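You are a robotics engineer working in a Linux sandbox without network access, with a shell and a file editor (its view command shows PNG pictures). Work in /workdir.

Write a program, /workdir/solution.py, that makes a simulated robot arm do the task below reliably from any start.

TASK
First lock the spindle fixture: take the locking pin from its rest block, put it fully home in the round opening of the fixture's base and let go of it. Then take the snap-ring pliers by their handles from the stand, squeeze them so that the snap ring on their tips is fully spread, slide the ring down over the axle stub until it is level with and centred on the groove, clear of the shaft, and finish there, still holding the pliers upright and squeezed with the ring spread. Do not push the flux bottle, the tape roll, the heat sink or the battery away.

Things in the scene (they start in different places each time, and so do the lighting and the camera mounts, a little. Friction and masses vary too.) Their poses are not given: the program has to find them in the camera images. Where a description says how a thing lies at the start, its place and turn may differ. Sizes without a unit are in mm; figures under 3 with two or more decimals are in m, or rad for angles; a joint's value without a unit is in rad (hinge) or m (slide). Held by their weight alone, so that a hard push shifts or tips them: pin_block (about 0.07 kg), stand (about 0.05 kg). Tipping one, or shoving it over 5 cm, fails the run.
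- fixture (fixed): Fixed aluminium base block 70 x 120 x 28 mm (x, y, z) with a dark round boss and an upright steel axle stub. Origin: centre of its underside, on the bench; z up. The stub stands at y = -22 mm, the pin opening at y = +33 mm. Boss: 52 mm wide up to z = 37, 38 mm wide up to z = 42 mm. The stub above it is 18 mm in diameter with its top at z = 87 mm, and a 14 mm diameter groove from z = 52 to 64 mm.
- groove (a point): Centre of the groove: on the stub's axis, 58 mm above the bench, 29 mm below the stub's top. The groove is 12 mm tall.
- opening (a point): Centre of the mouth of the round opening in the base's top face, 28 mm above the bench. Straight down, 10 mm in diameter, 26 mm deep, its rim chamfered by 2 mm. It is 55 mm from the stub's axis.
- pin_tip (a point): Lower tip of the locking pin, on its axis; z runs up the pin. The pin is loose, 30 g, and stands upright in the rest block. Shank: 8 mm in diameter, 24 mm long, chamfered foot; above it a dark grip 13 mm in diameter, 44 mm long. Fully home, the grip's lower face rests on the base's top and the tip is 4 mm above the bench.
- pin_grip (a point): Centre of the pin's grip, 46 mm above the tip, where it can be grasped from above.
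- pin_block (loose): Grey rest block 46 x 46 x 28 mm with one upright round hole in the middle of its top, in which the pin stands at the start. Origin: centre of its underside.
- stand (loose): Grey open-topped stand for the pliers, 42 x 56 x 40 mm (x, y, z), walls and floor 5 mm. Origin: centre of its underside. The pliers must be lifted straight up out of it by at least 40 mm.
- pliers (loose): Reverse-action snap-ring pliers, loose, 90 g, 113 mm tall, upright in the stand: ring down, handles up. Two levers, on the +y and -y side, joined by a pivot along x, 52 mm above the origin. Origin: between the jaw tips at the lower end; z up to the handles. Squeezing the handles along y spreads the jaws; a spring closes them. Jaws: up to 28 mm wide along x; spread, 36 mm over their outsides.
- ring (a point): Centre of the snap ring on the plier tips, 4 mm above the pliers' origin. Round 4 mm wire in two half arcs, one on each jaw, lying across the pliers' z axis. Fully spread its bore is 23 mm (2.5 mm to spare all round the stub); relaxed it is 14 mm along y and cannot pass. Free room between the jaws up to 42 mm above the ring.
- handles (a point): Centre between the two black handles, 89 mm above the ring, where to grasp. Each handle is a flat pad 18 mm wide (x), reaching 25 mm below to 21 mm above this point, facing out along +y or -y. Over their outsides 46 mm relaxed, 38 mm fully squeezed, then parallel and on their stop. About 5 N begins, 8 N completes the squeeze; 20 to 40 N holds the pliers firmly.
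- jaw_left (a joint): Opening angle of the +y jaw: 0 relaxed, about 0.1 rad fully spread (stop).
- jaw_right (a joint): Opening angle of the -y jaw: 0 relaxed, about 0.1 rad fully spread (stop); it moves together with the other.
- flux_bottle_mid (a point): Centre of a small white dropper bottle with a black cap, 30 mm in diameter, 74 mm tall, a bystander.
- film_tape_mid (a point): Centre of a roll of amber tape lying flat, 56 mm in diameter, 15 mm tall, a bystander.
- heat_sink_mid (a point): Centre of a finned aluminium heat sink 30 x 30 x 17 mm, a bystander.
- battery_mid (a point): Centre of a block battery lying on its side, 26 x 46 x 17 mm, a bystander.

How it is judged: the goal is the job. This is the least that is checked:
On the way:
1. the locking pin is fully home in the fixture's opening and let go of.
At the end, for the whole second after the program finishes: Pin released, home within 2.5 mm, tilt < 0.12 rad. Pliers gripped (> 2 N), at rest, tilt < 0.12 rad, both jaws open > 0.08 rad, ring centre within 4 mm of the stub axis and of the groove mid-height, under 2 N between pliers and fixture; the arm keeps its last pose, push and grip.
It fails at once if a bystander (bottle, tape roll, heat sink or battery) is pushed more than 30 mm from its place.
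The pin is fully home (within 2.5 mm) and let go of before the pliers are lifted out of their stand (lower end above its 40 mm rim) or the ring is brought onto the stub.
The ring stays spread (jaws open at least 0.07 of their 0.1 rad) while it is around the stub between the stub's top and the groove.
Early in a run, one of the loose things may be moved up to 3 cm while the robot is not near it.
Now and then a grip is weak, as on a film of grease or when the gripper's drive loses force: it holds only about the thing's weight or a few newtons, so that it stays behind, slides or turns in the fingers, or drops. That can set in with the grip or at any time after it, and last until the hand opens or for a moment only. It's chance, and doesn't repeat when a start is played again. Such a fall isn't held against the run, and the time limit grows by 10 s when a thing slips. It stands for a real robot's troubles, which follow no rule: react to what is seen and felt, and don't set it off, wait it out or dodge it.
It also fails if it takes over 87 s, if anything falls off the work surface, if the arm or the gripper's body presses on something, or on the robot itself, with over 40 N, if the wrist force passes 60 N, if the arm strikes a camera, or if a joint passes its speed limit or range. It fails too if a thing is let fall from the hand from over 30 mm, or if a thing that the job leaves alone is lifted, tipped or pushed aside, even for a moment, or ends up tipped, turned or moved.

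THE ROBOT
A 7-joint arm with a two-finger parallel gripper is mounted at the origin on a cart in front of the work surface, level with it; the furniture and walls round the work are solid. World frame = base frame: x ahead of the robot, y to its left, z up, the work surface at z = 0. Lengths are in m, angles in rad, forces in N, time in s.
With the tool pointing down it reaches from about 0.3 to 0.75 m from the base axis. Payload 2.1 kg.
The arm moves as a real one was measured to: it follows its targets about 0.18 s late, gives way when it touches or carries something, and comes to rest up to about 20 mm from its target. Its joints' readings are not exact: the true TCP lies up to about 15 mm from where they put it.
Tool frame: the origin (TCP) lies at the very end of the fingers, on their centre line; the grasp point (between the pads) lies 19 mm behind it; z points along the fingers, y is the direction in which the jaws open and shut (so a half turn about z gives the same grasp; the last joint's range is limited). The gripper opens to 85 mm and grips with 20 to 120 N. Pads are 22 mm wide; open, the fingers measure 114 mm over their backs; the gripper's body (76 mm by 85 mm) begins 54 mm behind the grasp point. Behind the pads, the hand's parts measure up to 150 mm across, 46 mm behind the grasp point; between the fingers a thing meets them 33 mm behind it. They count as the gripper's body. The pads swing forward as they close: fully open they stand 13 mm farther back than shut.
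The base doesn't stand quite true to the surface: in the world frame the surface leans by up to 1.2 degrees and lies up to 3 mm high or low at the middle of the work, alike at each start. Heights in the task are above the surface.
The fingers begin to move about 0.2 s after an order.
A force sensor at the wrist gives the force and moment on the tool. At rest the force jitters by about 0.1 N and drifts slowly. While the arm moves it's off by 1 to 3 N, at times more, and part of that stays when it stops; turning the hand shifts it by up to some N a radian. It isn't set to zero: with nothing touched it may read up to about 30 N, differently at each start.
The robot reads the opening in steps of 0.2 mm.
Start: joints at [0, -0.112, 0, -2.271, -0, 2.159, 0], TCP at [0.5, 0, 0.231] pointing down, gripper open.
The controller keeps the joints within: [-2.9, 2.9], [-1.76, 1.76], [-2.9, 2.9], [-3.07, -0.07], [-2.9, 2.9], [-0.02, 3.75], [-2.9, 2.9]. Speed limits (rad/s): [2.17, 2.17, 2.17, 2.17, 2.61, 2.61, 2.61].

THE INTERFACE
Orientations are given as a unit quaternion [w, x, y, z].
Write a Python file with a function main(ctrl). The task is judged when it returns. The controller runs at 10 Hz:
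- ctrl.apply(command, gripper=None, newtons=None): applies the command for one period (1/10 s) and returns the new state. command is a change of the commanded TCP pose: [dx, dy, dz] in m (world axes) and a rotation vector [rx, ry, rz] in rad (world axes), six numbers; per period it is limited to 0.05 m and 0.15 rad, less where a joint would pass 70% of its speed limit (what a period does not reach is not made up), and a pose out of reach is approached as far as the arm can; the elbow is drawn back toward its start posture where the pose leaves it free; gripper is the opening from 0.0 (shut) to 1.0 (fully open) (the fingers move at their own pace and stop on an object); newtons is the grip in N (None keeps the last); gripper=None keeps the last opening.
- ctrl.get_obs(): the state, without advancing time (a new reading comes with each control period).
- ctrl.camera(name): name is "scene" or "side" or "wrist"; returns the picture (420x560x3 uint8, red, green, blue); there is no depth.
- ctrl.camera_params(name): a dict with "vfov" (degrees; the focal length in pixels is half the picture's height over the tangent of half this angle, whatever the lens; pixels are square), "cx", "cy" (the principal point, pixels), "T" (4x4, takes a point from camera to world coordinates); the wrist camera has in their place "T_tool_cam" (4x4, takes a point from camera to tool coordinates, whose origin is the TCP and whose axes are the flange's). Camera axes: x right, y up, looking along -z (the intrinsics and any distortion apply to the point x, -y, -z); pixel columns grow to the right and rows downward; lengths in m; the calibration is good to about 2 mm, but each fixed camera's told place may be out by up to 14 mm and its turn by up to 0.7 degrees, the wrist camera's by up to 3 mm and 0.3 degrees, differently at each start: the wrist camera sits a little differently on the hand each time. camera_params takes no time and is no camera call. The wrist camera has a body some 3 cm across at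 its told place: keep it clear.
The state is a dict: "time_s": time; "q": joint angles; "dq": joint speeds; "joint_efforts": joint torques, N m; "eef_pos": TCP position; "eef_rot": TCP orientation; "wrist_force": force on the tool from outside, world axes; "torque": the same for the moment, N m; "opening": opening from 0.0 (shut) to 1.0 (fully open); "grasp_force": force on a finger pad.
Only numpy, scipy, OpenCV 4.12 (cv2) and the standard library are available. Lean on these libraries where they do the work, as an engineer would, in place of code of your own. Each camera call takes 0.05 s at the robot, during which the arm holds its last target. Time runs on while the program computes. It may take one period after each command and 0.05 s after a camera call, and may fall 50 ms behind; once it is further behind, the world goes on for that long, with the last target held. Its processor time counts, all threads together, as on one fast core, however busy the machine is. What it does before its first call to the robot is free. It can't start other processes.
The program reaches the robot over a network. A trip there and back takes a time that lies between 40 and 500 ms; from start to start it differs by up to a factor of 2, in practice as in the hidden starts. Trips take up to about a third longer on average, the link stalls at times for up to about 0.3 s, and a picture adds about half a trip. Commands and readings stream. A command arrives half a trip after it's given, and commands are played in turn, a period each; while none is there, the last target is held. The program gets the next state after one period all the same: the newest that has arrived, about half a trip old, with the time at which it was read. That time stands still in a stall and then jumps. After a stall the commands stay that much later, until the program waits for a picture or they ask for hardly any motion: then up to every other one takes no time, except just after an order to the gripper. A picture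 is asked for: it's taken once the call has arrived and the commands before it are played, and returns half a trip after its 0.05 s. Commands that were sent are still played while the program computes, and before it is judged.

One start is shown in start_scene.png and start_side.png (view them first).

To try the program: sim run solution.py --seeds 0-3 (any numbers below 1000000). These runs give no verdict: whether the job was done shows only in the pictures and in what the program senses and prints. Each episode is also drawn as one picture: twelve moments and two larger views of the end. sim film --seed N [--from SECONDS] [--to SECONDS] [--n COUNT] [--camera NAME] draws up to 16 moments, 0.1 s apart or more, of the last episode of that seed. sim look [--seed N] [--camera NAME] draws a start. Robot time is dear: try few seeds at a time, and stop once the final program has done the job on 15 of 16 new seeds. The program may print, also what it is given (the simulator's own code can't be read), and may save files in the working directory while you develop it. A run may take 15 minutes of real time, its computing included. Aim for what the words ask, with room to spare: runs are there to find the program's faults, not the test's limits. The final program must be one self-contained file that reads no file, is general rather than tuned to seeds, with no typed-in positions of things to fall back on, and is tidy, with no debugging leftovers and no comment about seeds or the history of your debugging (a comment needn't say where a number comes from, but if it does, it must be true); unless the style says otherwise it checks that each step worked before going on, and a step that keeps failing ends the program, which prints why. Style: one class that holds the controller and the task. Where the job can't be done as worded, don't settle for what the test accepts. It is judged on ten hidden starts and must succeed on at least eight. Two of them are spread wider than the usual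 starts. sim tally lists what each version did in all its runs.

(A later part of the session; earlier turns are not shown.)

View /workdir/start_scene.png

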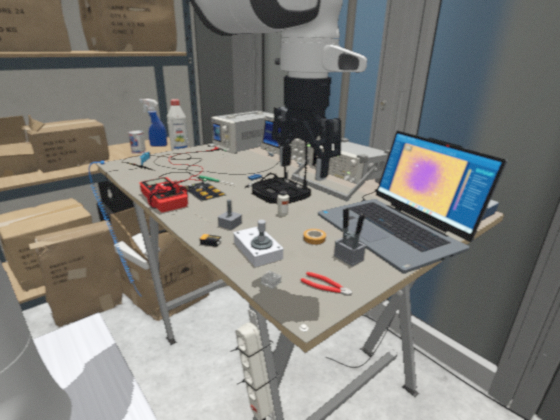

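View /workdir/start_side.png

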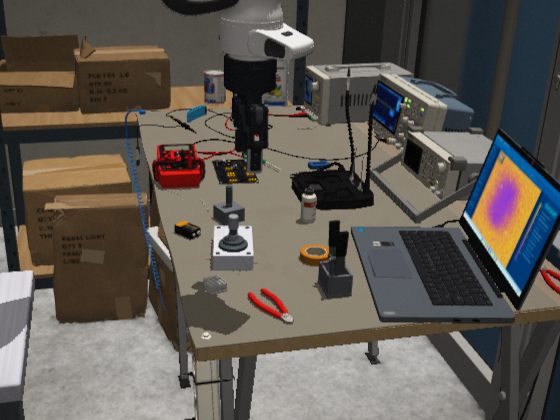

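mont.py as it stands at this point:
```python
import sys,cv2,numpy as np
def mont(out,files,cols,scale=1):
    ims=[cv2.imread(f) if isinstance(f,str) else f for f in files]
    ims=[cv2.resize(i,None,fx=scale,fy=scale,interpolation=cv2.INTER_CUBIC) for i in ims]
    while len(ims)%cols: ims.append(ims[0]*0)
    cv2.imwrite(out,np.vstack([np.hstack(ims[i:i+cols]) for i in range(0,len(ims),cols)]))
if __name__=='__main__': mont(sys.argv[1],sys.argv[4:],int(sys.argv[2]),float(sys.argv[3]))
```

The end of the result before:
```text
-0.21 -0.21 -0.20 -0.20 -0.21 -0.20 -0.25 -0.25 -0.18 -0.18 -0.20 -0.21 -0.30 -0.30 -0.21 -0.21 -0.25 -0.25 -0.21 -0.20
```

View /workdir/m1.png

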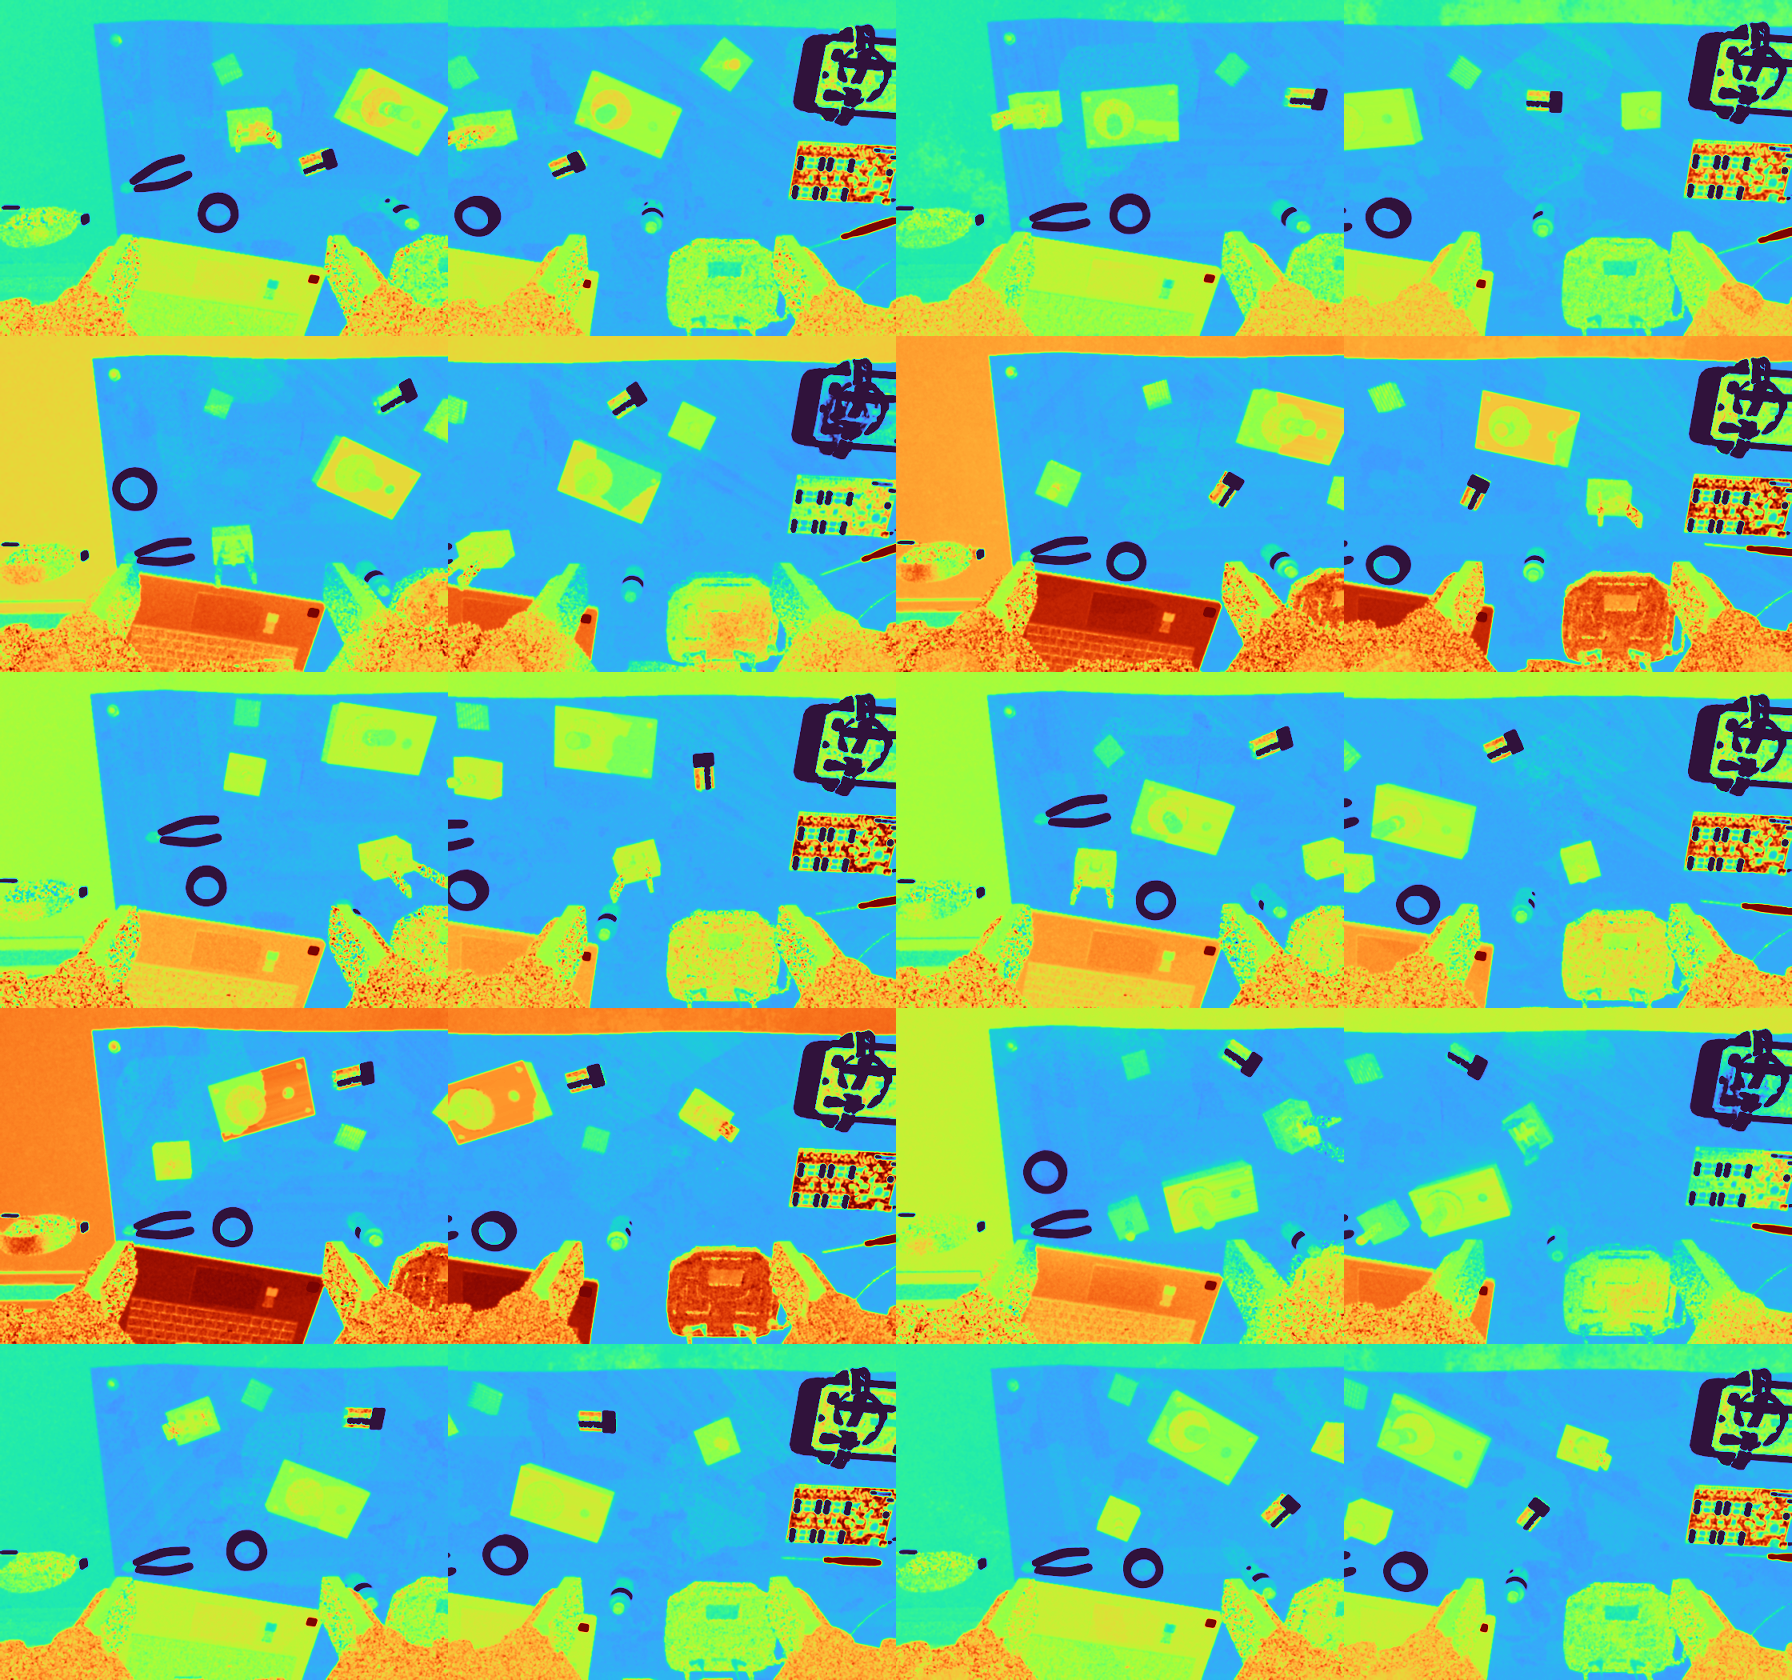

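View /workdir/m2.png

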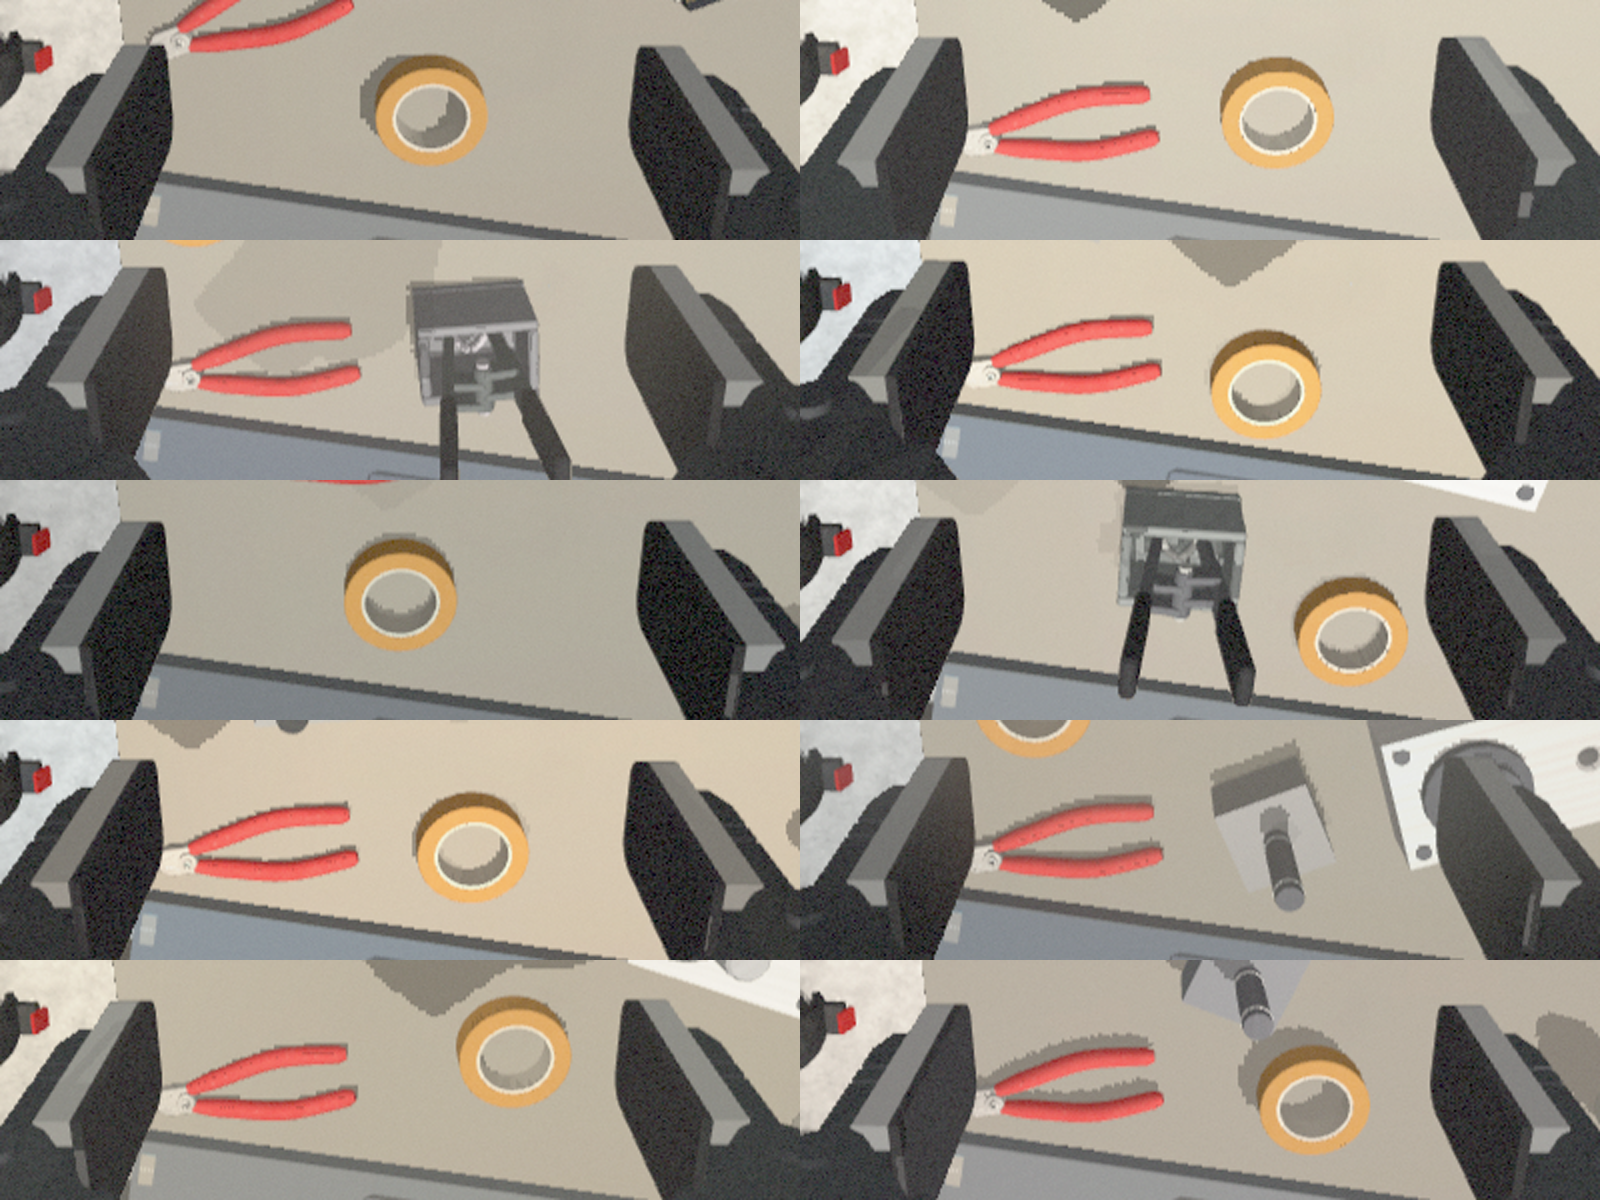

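```bash
cd /workdir; cat > part1.py <<'E'
"""Lock the spindle fixture with its pin, then hold the spread snap ring at the groove.

Things are located by fitting the edges of small solid models to wrist-camera pictures.
The held thing and its target are measured with the same camera, so that most of the arm's
and the camera's calibration error cancels. Lengths are in mm, poses are 4x4 matrices.
"""
from itertools import product
from types import SimpleNamespace

import cv2
import numpy as np
from scipy import ndimage
from scipy.spatial import ConvexHull
from scipy.spatial.transform import Rotation

cv2.setNumThreads(1)

# ---------------------------------------------------------------- poses

UP = np.array([0.0, 0.0, 1.0])


def pose(position=(0, 0, 0), turn=(0, 0, 0)):
    T = np.eye(4)
    T[:3, :3] = Rotation.from_rotvec(turn).as_matrix()
    T[:3, 3] = position
    return T


def inv(T):
    return np.linalg.inv(T)


def at(T, points):
    return np.asarray(points, float) @ T[:3, :3].T + T[:3, 3]


def placed(T, position, point=(0, 0, 0)):
    """T, shifted so that its own `point` lies at `position`."""
    return pose(np.asarray(position) - at(T, point)) @ T


def difference(A, B):
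    """The shift and the turn, both in world axes, that take B to A."""
    return np.r_[A[:3, 3] - B[:3, 3], Rotation.from_matrix(A[:3, :3] @ B[:3, :3].T).as_rotvec()]


def displaced(T, change):
    return placed(pose(turn=change[3:]) @ T, T[:3, 3] + change[:3])


def unit(v):
    return v / (np.linalg.norm(v, axis=-1, keepdims=True) + 1e-12)


def angle(a, b):
    return np.arccos(np.clip(unit(a) @ unit(b), -1, 1))


def swing(a, b):
    """The least turn that takes direction a to direction b."""
    return pose(turn=unit(np.cross(a, b)) * angle(a, b))


def yaw_of(T):
    return np.arctan2(T[1, 0], T[0, 0])


def wrapped(a, period=2 * np.pi):
    return (a + period / 2) % period - period / 2


def down(position, yaw=0.0):
    """The pose of a tool that points straight down."""
    return pose(position, yaw * UP) @ pose(turn=(np.pi, 0, 0))


# ---------------------------------------------------------------- solid models

def box(x, y, z, rounding=0.0):
    inner = np.array(list(product(*[(lo + rounding, hi - rounding) for lo, hi in (x, y, z)])), float)
    if not rounding:
        return inner
    ball = unit(np.array([d for d in product((-1, 0, 1), repeat=3) if any(d)]))
    return (inner[:, None] + rounding * ball).reshape(-1, 3)


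def cylinder(radius, z, centre=(0, 0), sides=24):
    a = np.arange(sides) * 2 * np.pi / sides
    return np.vstack([np.c_[centre[0] + radius * np.cos(a), centre[1] + radius * np.sin(a),
                            np.full(sides, h)] for h in z])


def solid(vertices, dark=False, spacing=2.5, weight=1.0):
    """A convex solid with sample points along its edges; `dark` if it is darker than what is behind it."""
    hull = ConvexHull(vertices)
    normals = hull.equations[:, :3]
    rows = []
    for i, k in product(range(len(normals)), range(3)):
        j = hull.neighbors[i, k]
        if j < i or normals[i] @ normals[j] > 0.9999:
            continue
        a, b = vertices[np.delete(hull.simplices[i], k)]
        length = np.linalg.norm(b - a)
        n = max(1, round(length / spacing))
        for u in (np.arange(n) + 0.5) / n:
            rows.append(np.r_[a + u * (b - a), (b - a) / length, normals[i], normals[j],
                              dark, weight * length / n / spacing])
    return SimpleNamespace(vertices=vertices[hull.vertices], edges=np.array(rows),
                           planes=np.unique(hull.equations.round(5), axis=0))


def model(solids, centre):
    """A thing made of convex solids; fits turn it about `centre`."""
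    return SimpleNamespace(solids=solids, centre=np.array(centre, float),
                           edges=np.vstack([s.edges for s in solids]),
                           planes=np.vstack([s.planes for s in solids]).astype(np.float32),
                           starts=np.cumsum([0] + [len(s.planes) for s in solids[:-1]]))


def fixture_solids():
    stub, opening = GROOVE[:2], OPENING[:2]
    return [solid(box((-35, 35), (-60, 60), (0, 28)), spacing=3.5),
            solid(cylinder(26, (28, 37), stub, 48), dark=True, spacing=3.5),
            solid(cylinder(19, (37, 42), stub, 32), spacing=4, weight=0.4),
            solid(cylinder(9, (42, 52), stub), weight=0.5),
            solid(cylinder(7, (52, 64), stub), weight=0.5),
            solid(cylinder(9, (64, 87), stub), spacing=2),
            solid(cylinder(7, (27, 28.05), opening), spacing=1.8),
            *[solid(cylinder(4, (27, 28.5), c, 16), dark=True, spacing=1.5)
              for c in product((-27, 27), (-52, 52))]]


def pin_solids():
    return [solid(cylinder(6.5, (24, 68)), spacing=1.7),
            solid(np.vstack([cylinder(4, (1.5, 24)), cylinder(2.5, (0,))]), spacing=1.2)]


def stand_solids():
    return [solid(box(x, y, (0, 40), 1.5))
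            for x, y in (((-21, -16), (-28, 28)), ((16, 21), (-28, 28)),
                         ((-21, 21), (-28, -23)), ((-21, 21), (23, 28)))]


def pliers_solids(closing):
    """The pliers with each jaw closed by an angle from fully spread."""
    pivot = pose((0, 0, 52))
    along_x = pivot @ pose(turn=(0, np.pi / 2, 0))
    wire = [at(pose(RING, a * UP) @ pose((0, 13.5, 0), (0, np.pi / 2, 0)), cylinder(2, (0,), sides=12))
            for a in np.linspace(-1.1, 1.1, 7)]
    solids = [solid(at(along_x, cylinder(3, (-16, 16), sides=12)), spacing=2),
              solid(at(along_x, cylinder(5, (-14, 14), sides=12)), weight=0.3)]
    for side in (0, np.pi):
        lever = pose(turn=side * UP) @ pivot @ pose(turn=(-closing, 0, 0)) @ inv(pivot)
        solids.append(solid(at(lever, box((-9, 9), (13, 19), (68, 114), 2.0)), dark=True, spacing=2))
        solids.append(solid(at(lever, box((-5, 5), (14, 18), (0, 70), 1.0)), spacing=2))
        solids += [solid(at(lever, box(x, (0, 16), (47, 57)))) for x in ((-14, -10), (2, 6))]
        solids += [solid(at(lever, np.vstack(pair)), spacing=1.5) for pair in zip(wire, wire[1:])]
    return solids


def pad_end(width):
    """Tool z of the pads' ends, which swing back as the gripper opens."""
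    return np.sqrt(57.0 ** 2 - (width / 2 - 6) ** 2) - 56.7


OPENING = np.array([0.0, 33.0, 28.0])
GROOVE = np.array([0.0, -22.0, 58.0])
STUB_TOP = np.array([0.0, -22.0, 87.0])
RING = np.array([0.0, 0.0, 4.0])
PIN_SEAT = pose((0, 0, 4))
PIN_HOME = pose((0, 33, 4))
PLIERS_SEAT = pose((0, 0, 5))
FULL_WIDTH = 85.0

FIXTURE = model(fixture_solids(), (0, 0, 28))
PIN = model(pin_solids(), (0, 0, 46))
BLOCK = model([solid(box((-23, 23), (-23, 23), (0, 28)))], (0, 0, 28))
STAND = model(stand_solids(), (0, 0, 30))
RELAXED_PLIERS = model(pliers_solids(0.095), (0, 0, 93))
SPREAD_PLIERS = model(pliers_solids(0.0), (0, 0, 93))
OPEN_PADS = model([solid(box((-11, 11), y, (-50.5, -13)), spacing=1.5)
                   for y in ((-50, -42.5), (42.5, 50))], (0, 0, -25))


# ---------------------------------------------------------------- vision

def make_view(picture, lens, tool, mount, width):
    """A wrist picture with its camera pose and with what the fits need from it.

    `blue` is nought on the tan bench, lit or shaded, and positive on the grey things.
    """
    rgb = cv2.GaussianBlur(picture.astype(np.float32), (0, 0), 0.7)
    ratio = (rgb[..., 2] + 2) / (rgb[..., 0] + 2)
    counts, bins = np.histogram(ratio[40:280:3, 60:500:3], 50, (0.5, 1.1))
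    counts = ndimage.gaussian_filter1d(counts.astype(float), 1)
    warmest_mode = bins[np.argmax((counts > 0.3 * counts.max()) & (counts >= np.roll(counts, -1)))]
    sample = ratio[::4, ::4]
    bench = np.median(sample[np.abs(sample - warmest_mode) < 0.04])
    grey, blue = rgb @ np.full(3, 1 / 3, np.float32), rgb[..., 2] - bench * rgb[..., 0]
    slopes = cv2.merge([cv2.Scharr(channel, cv2.CV_32F, *axis, scale=1 / 32)
                        for channel in (grey, blue) for axis in ((1, 0), (0, 1))])
    view = SimpleNamespace(lens=lens, tool=tool, camera=tool @ mount, slopes=slopes, grey=grey,
                           tint=np.log(ratio / bench), clear=np.zeros(grey.shape, np.uint8))
    view.clear[4:-4, 4:-4] = 1
    if width is not None:
        for side in (-1, 1):
            finger = box((-12, 20), sorted((side * (width / 2 - 1), side * 110)), (-95, pad_end(width)))
            blank(view, at(tool, finger))
    return view


def project(lens, points):
    return lens.focal * points[..., :2] / points[..., 2:] + lens.centre


def pixels(view, points):
    return project(view.lens, at(inv(view.camera), points))


def lookup(image, uv, interpolation=cv2.INTER_LINEAR):
    """The image's values at a two-dimensional array of pixel positions; nought outside it."""
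    return cv2.remap(image, uv.astype(np.float32), None, interpolation)


def blank(view, vertices):
    """Leaves what lies behind a convex solid out of later fits."""
    outline = cv2.convexHull(pixels(view, vertices).round().astype(np.int32))
    cv2.fillConvexPoly(view.clear, outline, 0)
    cv2.polylines(view.clear, [outline], True, 0, 4)


def behind(view, thing, T):
    """A copy of the view without the pixels that a thing covers."""
    rest = SimpleNamespace(**{**vars(view), "clear": view.clear.copy()})
    for s in thing.solids:
        blank(rest, at(T, s.vertices))
    return rest


def visible_edges(view, thing, T):
    """The thing's edge points that the camera sees, and how they move across the edge with its pose."""
    to_camera = inv(view.camera) @ T
    R, eye = to_camera[:3, :3], inv(to_camera)[:3, 3]
    e = thing.edges
    front = [np.sum((eye - e[:, :3]) * n, 1) > 0 for n in (e[:, 6:9], e[:, 9:12])]
    outline = front[0] != front[1]
    keep = outline | (front[0] & (np.sum(e[:, 6:9] * e[:, 9:12], 1) < 0.5))
    e, outline = e[keep], outline[keep]

    # Rays that pass just outside each edge tell whether it is hidden and whether the thing lies behind it.
    outward = unit(e[:, 6:9] + e[:, 9:12])
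    rate = (e[:, :3] + 0.3 * outward - eye).astype(np.float32) @ thing.planes[:, :3].T + 1e-9
    crossing = -(thing.planes @ np.r_[eye, 1].astype(np.float32)) / rate
    enter = np.maximum.reduceat(np.where(rate < 0, crossing, 0), thing.starts, 1)
    leave = np.minimum.reduceat(np.where(rate > 0, crossing, 9), thing.starts, 1)
    first_hit = np.where(enter < leave, enter, np.inf).min(1)

    points = at(to_camera, e[:, :3])
    uv = project(view.lens, points)
    unhidden = first_hit > 1
    seen = unhidden & (lookup(view.clear, uv[None], cv2.INTER_NEAREST)[0] > 0)
    share = e[seen, 13].sum() / e[unhidden, 13].sum()
    e, points = e[seen], points[seen]
    across = np.cross(points, e[:, 3:6] @ R.T)
    across *= np.where(np.sum(across * (outward[seen] @ R.T), 1) < 0, -1, 1)[:, None]
    across /= np.linalg.norm(across[:, :2], axis=1, keepdims=True) + 1e-9
    shift = across @ R * view.lens.focal / points[:, 2:]
    foreshortening = np.linalg.norm(np.cross(unit(points), e[:, 3:6] @ R.T), axis=1)
    return SimpleNamespace(uv=uv[seen], normal=across[:, :2], weight=e[:, 13] * foreshortening, share=share,
                           dark=outline[seen] & (e[:, 12] > 0), outer=np.isinf(first_hit[seen]),
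                           jacobian=np.c_[shift, np.cross(e[:, :3] - thing.centre, shift)])


def edge_peaks(view, edges, reach):
    """Offsets and strengths (0 to 1) of the picture's edges on a line across each model edge point."""
    steps = np.arange(-reach - 1, reach + 2)
    g = lookup(view.slopes, edges.uv[:, None] + steps[:, None] * edges.normal[:, None])
    nx, ny = edges.normal.T[:, :, None, None]
    across = g[..., ::2] * nx + g[..., 1::2] * ny
    along = g[..., ::2] * ny - g[..., 1::2] * nx
    across[..., 0] = np.where(edges.dark[:, None], across[..., 0], np.abs(across[..., 0]))
    across[..., 1] *= -1.0 * edges.outer[:, None]
    a, b, c = across[:, :-2], across[:, 1:-1], across[:, 2:]
    peak = (b > a) & (b >= c) & (b > 0)
    offset = steps[1:-1, None] + peak * 0.5 * (c - a) / np.maximum(2 * b - a - c, 1e-6)
    strength = peak * b ** 2 / (b ** 2 + 6 * along[:, 1:-1] ** 2 + 2.0)
    strength[edges.outer & ~edges.dark, :, 0] *= 0.6
    offset, strength = offset.reshape(len(g), -1), strength.reshape(len(g), -1)
    strongest = np.argsort(-strength, 1)[:, :reach + 2]
    return np.take_along_axis(offset, strongest, 1), np.take_along_axis(strength, strongest, 1)


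def moved(thing, T, change):
    """T after a shift and a turn about the thing's centre, both in its own axes."""
    return T @ pose(thing.centre + change[:3], change[3:]) @ pose(-thing.centre)


def search(view, thing, T, changes):
    """The score and the pose of the best among some small changes of T."""
    edges = visible_edges(view, thing, T)
    if edges.share < 0.2:
        return 0.0, T
    shifts = edges.jacobian @ changes.T
    reach = min(int(np.abs(shifts).max()) + 2, 60)
    offset, strength = edge_peaks(view, edges, reach)
    rows = np.arange(len(offset))[:, None]
    profile = np.zeros((len(offset), 2 * reach + 3), np.float32)
    np.maximum.at(profile, (rows, offset.round().astype(int) + reach + 1), strength)
    profile = np.max([np.roll(profile, k, 1) * np.exp(-k * k / 6) for k in range(-3, 4)], 0)
    scores = edges.weight @ profile[rows, np.clip(shifts.round().astype(int), -reach, reach) + reach + 1]
    return scores.max() / edges.weight.sum(), moved(thing, T, changes[scores.argmax()])


def refine(view, thing, T, spread, prior=None):
    """Fits the pose to the nearby edges, held to the prior by `spread`. Returns a score (0 to 1) and the pose."""
    prior = T if prior is None else prior
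    stiffness = 1 / np.square(spread)
    centre = pose(thing.centre)
    for blurs in ((2.5, 2.0, 1.6, 1.3), (1.3, 1.0, 0.8, 0.7), (0.6, 0.6, 0.6)):
        edges = visible_edges(view, thing, T)
        if edges.share < 0.2:
            return 0.0, T
        offset, strength = edge_peaks(view, edges, 6)
        drift = difference(inv(prior @ centre) @ T @ centre, np.eye(4))
        J, change = edges.jacobian, np.zeros(6)
        for blur in blurs:
            match = strength * np.exp(-0.5 * ((offset - (J @ change)[:, None]) / blur) ** 2)
            w = edges.weight[:, None] * match / (match.sum(1, keepdims=True) + 0.25) / blur ** 2
            change = np.linalg.solve(J.T @ (w.sum(1)[:, None] * J) + np.diag(stiffness),
                                     J.T @ (w * offset).sum(1) - stiffness * drift)
        T = moved(thing, T, change)
    match = strength * np.exp(-0.5 * (offset - (J @ change)[:, None]) ** 2)
    return edges.weight @ match.max(1) / edges.weight.sum(), T


def grid(reach, step):
    """All six-number changes up to `reach`, `step` apart."""
    axes = [np.arange(-round(r / s), round(r / s) + 1) * s for r, s in zip(reach, step)]
    return np.stack(np.meshgrid(*axes), -1).reshape(-1, 6)


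def track(view, thing, T, reach, spread):
    """Finds a standing thing up to `reach` to the side of where it is expected."""
    start = search(view, thing, T, grid((reach, reach, 0, 0, 0, 0), np.full(6, max(1, reach / 20))))[1]
    return refine(view, thing, start, spread)


def grey_spots(views, level, radius, count):
    """Places on the bench where grey things of about this radius stand, the likeliest first."""
    cell = 3.0
    plane = np.stack(np.meshgrid(np.arange(280, 780, cell), np.arange(-300, 640, cell), [level]), -1)[:, :, 0]
    grey, seen = 0.0, 0.0
    for view in views:
        uv = pixels(view, plane)
        clear = lookup(view.clear, uv, cv2.INTER_NEAREST)
        grey, seen = grey + clear * np.clip((lookup(view.tint, uv) - 0.03) / 0.05, 0, 1), seen + clear
    grey = np.where(seen > 0, (grey / np.maximum(seen, 1)) ** 2, 1)
    inner, outer = (cv2.GaussianBlur(grey, (0, 0), k * radius / cell) for k in (0.55, 1.0))
    blob = inner - outer
    spots = (blob == ndimage.maximum_filter(blob, int(radius / cell) * 2 + 1)) & (inner > 0.5) & (seen > 0)
    return plane[spots][np.argsort(-blob[spots])[:count]]


def detect(views, thing, radius, period):
    """Fits of a standing thing at each likely spot, as (score, pose, view)."""
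    found = []
    shifts = grid((0.4 * radius, 0.5 * radius, 0, 0, 0, 0), np.full(6, 1.5))
    for spot in grey_spots(views, 20.0, radius, 5):
        view = max(views, key=lambda v: (round(visible_edges(v, thing, pose(spot * (1, 1, 0))).share, 1),
                                         -np.linalg.norm(v.camera[:2, 3] - spot[:2])))
        tries = [search(view, thing, pose(spot * (1, 1, 0), yaw * UP), shifts)
                 for yaw in np.arange(-period / 2, period / 2, 4.5 / radius)]
        fits = [refine(view, thing, T, (10, 10, 6, 0.015, 0.015, 0.2))
                for _, T in sorted(tries, key=score_of)[-2:]]
        found.append((*max(fits, key=score_of), view))
    return found


def score_of(fit):
    return fit[0]
E
cat > dbg.py <<'E'
import pickle,time,os
os.environ['OPENBLAS_NUM_THREADS']='1'
from part1 import *
from mont import mont
np.set_printoptions(precision=2,suppress=True,linewidth=200)
def tool(s):
    T=np.eye(4);T[:3,:3]=Rotation.from_quat(s['eef_rot'],scalar_first=True).as_matrix();T[:3,3]=s['eef_pos']*1e3;return T
def load(n,mask=True):
    P,log,shots=pickle.load(open(f'd/{n}.pk','rb'));w=P['wrist']
    lens=SimpleNamespace(focal=210/np.tan(np.radians(w['vfov']/2)),centre=np.array([w['cx'],w['cy']]))
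    M=w['T_tool_cam']@np.diag([1,-1,-1,1]);M[:3,3]*=1e3
    V=[]
    for n,im,s in shots:
        v=make_view(im,lens,tool(s),M,s['opening']*85 if mask else None);v.im=im;V.append(v)
    return V
def draw(v,items,r=70,size=420,txt='',c=None):
    if c is None: c=np.vstack([pixels(v,at(T,np.vstack([s.vertices for s in th.solids]))) for th,T in items]);c=(c.min(0)+c.max(0))/2
    k=size/2/r;A=np.array([[k,0,size/2-k*c[0]],[0,k,size/2-k*c[1]]])
    o=cv2.warpAffine((255*(v.im[...,::-1]/255)**.7).astype('u1'),A,(size,size),flags=cv2.INTER_CUBIC)
    for th,T in items:
        e=visible_edges(v,th,T)
        for p,ou in zip(e.uv,e.outer): cv2.circle(o,tuple(((A@[*p,1])*16).astype(int)),16,(0,255,0) if ou else (0,0,255),-1,cv2.LINE_AA,4)
    cv2.putText(o,txt,(3,14),0,.5,(0,255,255),1);return o
def desc(T): d=difference(T,np.eye(4));return np.r_[T[:3,3],T[:2,2]*1e3,np.degrees(yaw_of(T))]
E
cat > t1.py <<'E'
from dbg import *
o=[]
for i in range(2,12):
    V=load(f'sv{i}')[1:4]
    for th,r,per in((FIXTURE,45,2*np.pi),(BLOCK,25,np.pi/2),(STAND,26,np.pi)):
        t=time.process_time();F=sorted(detect(V,th,r,per),key=score_of)[::-1]
        print(i,np.array([f[0] for f in F]),desc(F[0][1]),'%.2f'%(time.process_time()-t));o.append(draw(F[0][2],[(th,F[0][1])],r*1.7,320))
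mont('m1.png',o,6)
E
python3 t1.py
```

View /workdir/m1.png

```text
2 [0.75 0.28 0.23 0.22 0.16] [512.36 251.04  11.82 -10.8   15.51 -23.48] 3.47
2 [0.85 0.59 0.56 0.3  0.28] [449.82 377.51   4.81 -10.61 -50.25 -35.6 ] 0.11
2 [0.53 0.39 0.37 0.26 0.22] [525.43  61.16  10.58  -5.21   2.36   6.5 ] 0.33
3 [0.73 0.28 0.25 0.23 0.19] [512.9   41.19  14.29 -20.49  23.68   4.88] 2.59
3 [0.87 0.61 0.48 0.3  0.28] [507.39 403.02   8.4  -44.94  14.39   3.13] 0.10
3 [0.57 0.39 0.33 0.3  0.25] [504.07 -79.16  13.28  -1.21  17.8    3.78] 0.34
4 [0.75 0.28 0.24 0.21 0.18] [552.14 222.43   7.11 -50.19  15.57 -23.7 ] 3.19
4 [0.86 0.54 0.5  0.28 0.27] [480.33 333.26   4.41  -5.51  -5.5  -24.51] 0.15
4 [0.59 0.37 0.35 0.3  0.25] [643.49  39.8   11.53   0.3   26.32   4.19] 0.52
5 [0.79 0.27 0.24 0.17 0.12] [485.34 255.56  10.67  -6.99  18.15 -12.25] 2.66
5 [0.83 0.59 0.58 0.31 0.29] [555.36 -54.25  12.99 -17.78  14.16 -24.61] 0.11
5 [0.5  0.4  0.34 0.25 0.22] [574.01 361.95  12.15 -29.96   2.07  -2.65] 0.35
6 [0.82 0.28 0.23 0.22 0.17] [457.76 224.55  12.94 -16.09  28.66  -6.98] 2.50
6 [0.88 0.58 0.54 0.49 0.29] [495.58  55.46   8.88   3.63  -3.45  -9.57] 0.10
6 [0.58 0.39 0.37 0.35 0.25] [613.8  259.85  16.34 -10.55  13.36  15.08] 0.33
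7 [0.78 0.24 0.23 0.2  0.16] [555.84 112.89  14.12 -20.1   11.86 -15.3 ] 2.37
7 [0.84 0.58 0.58 0.31 0.3 ] [618.24 325.62  13.8  -13.15   6.51  16.9 ] 0.10
7 [0.58 0.38 0.35 0.25 0.18] [622.98  -5.58  15.3  -11.19  13.03  -4.62] 0.33
8 [0.81 0.24 0.23 0.17 0.15] [482.12  74.79  12.17 -20.06  11.91  16.55] 2.47
8 [0.82 0.71 0.42 0.29 0.25] [561.91 -40.98  14.77  -9.02   9.77   3.86] 0.11
8 [0.63 0.38 0.34 0.25 0.19] [499.9  349.39  12.05 -23.8    6.04 -32.96] 0.35
9 [0.73 0.26 0.23 0.2  0.15] [617.59 157.1   14.13  -5.12  14.96  16.24] 2.55
9 [0.71 0.57 0.42 0.31 0.28] [648.53  39.26  11.42 -14.3   44.06  21.1 ] 0.10
9 [0.49 0.47 0.42 0.34 0.24] [519.94 256.91  11.5  -26.97   9.1  -58.72] 0.37
10 [0.78 0.28 0.24 0.22 0.17] [569.96 157.09  11.39 -18.49  22.78 -19.88] 2.53
10 [0.81 0.65 0.58 0.47 0.3 ] [490.02 365.89   5.65 -11.    24.3   22.68] 0.11
10 [0.62 0.36 0.36 0.3  0.26] [462.65 -11.1   12.13   5.74  36.47  20.69] 0.36
11 [0.83 0.23 0.23 0.17 0.14] [488.51 134.15  10.77 -14.66  28.45 -26.84] 2.97
11 [0.79 0.64 0.59 0.49 0.3 ] [594.    25.64  11.79  -6.91  25.09 -23.45] 0.16
11 [0.64 0.37 0.36 0.36 0.26] [498.13 325.4    8.27 -33.53   3.66 -18.63] 0.48
```

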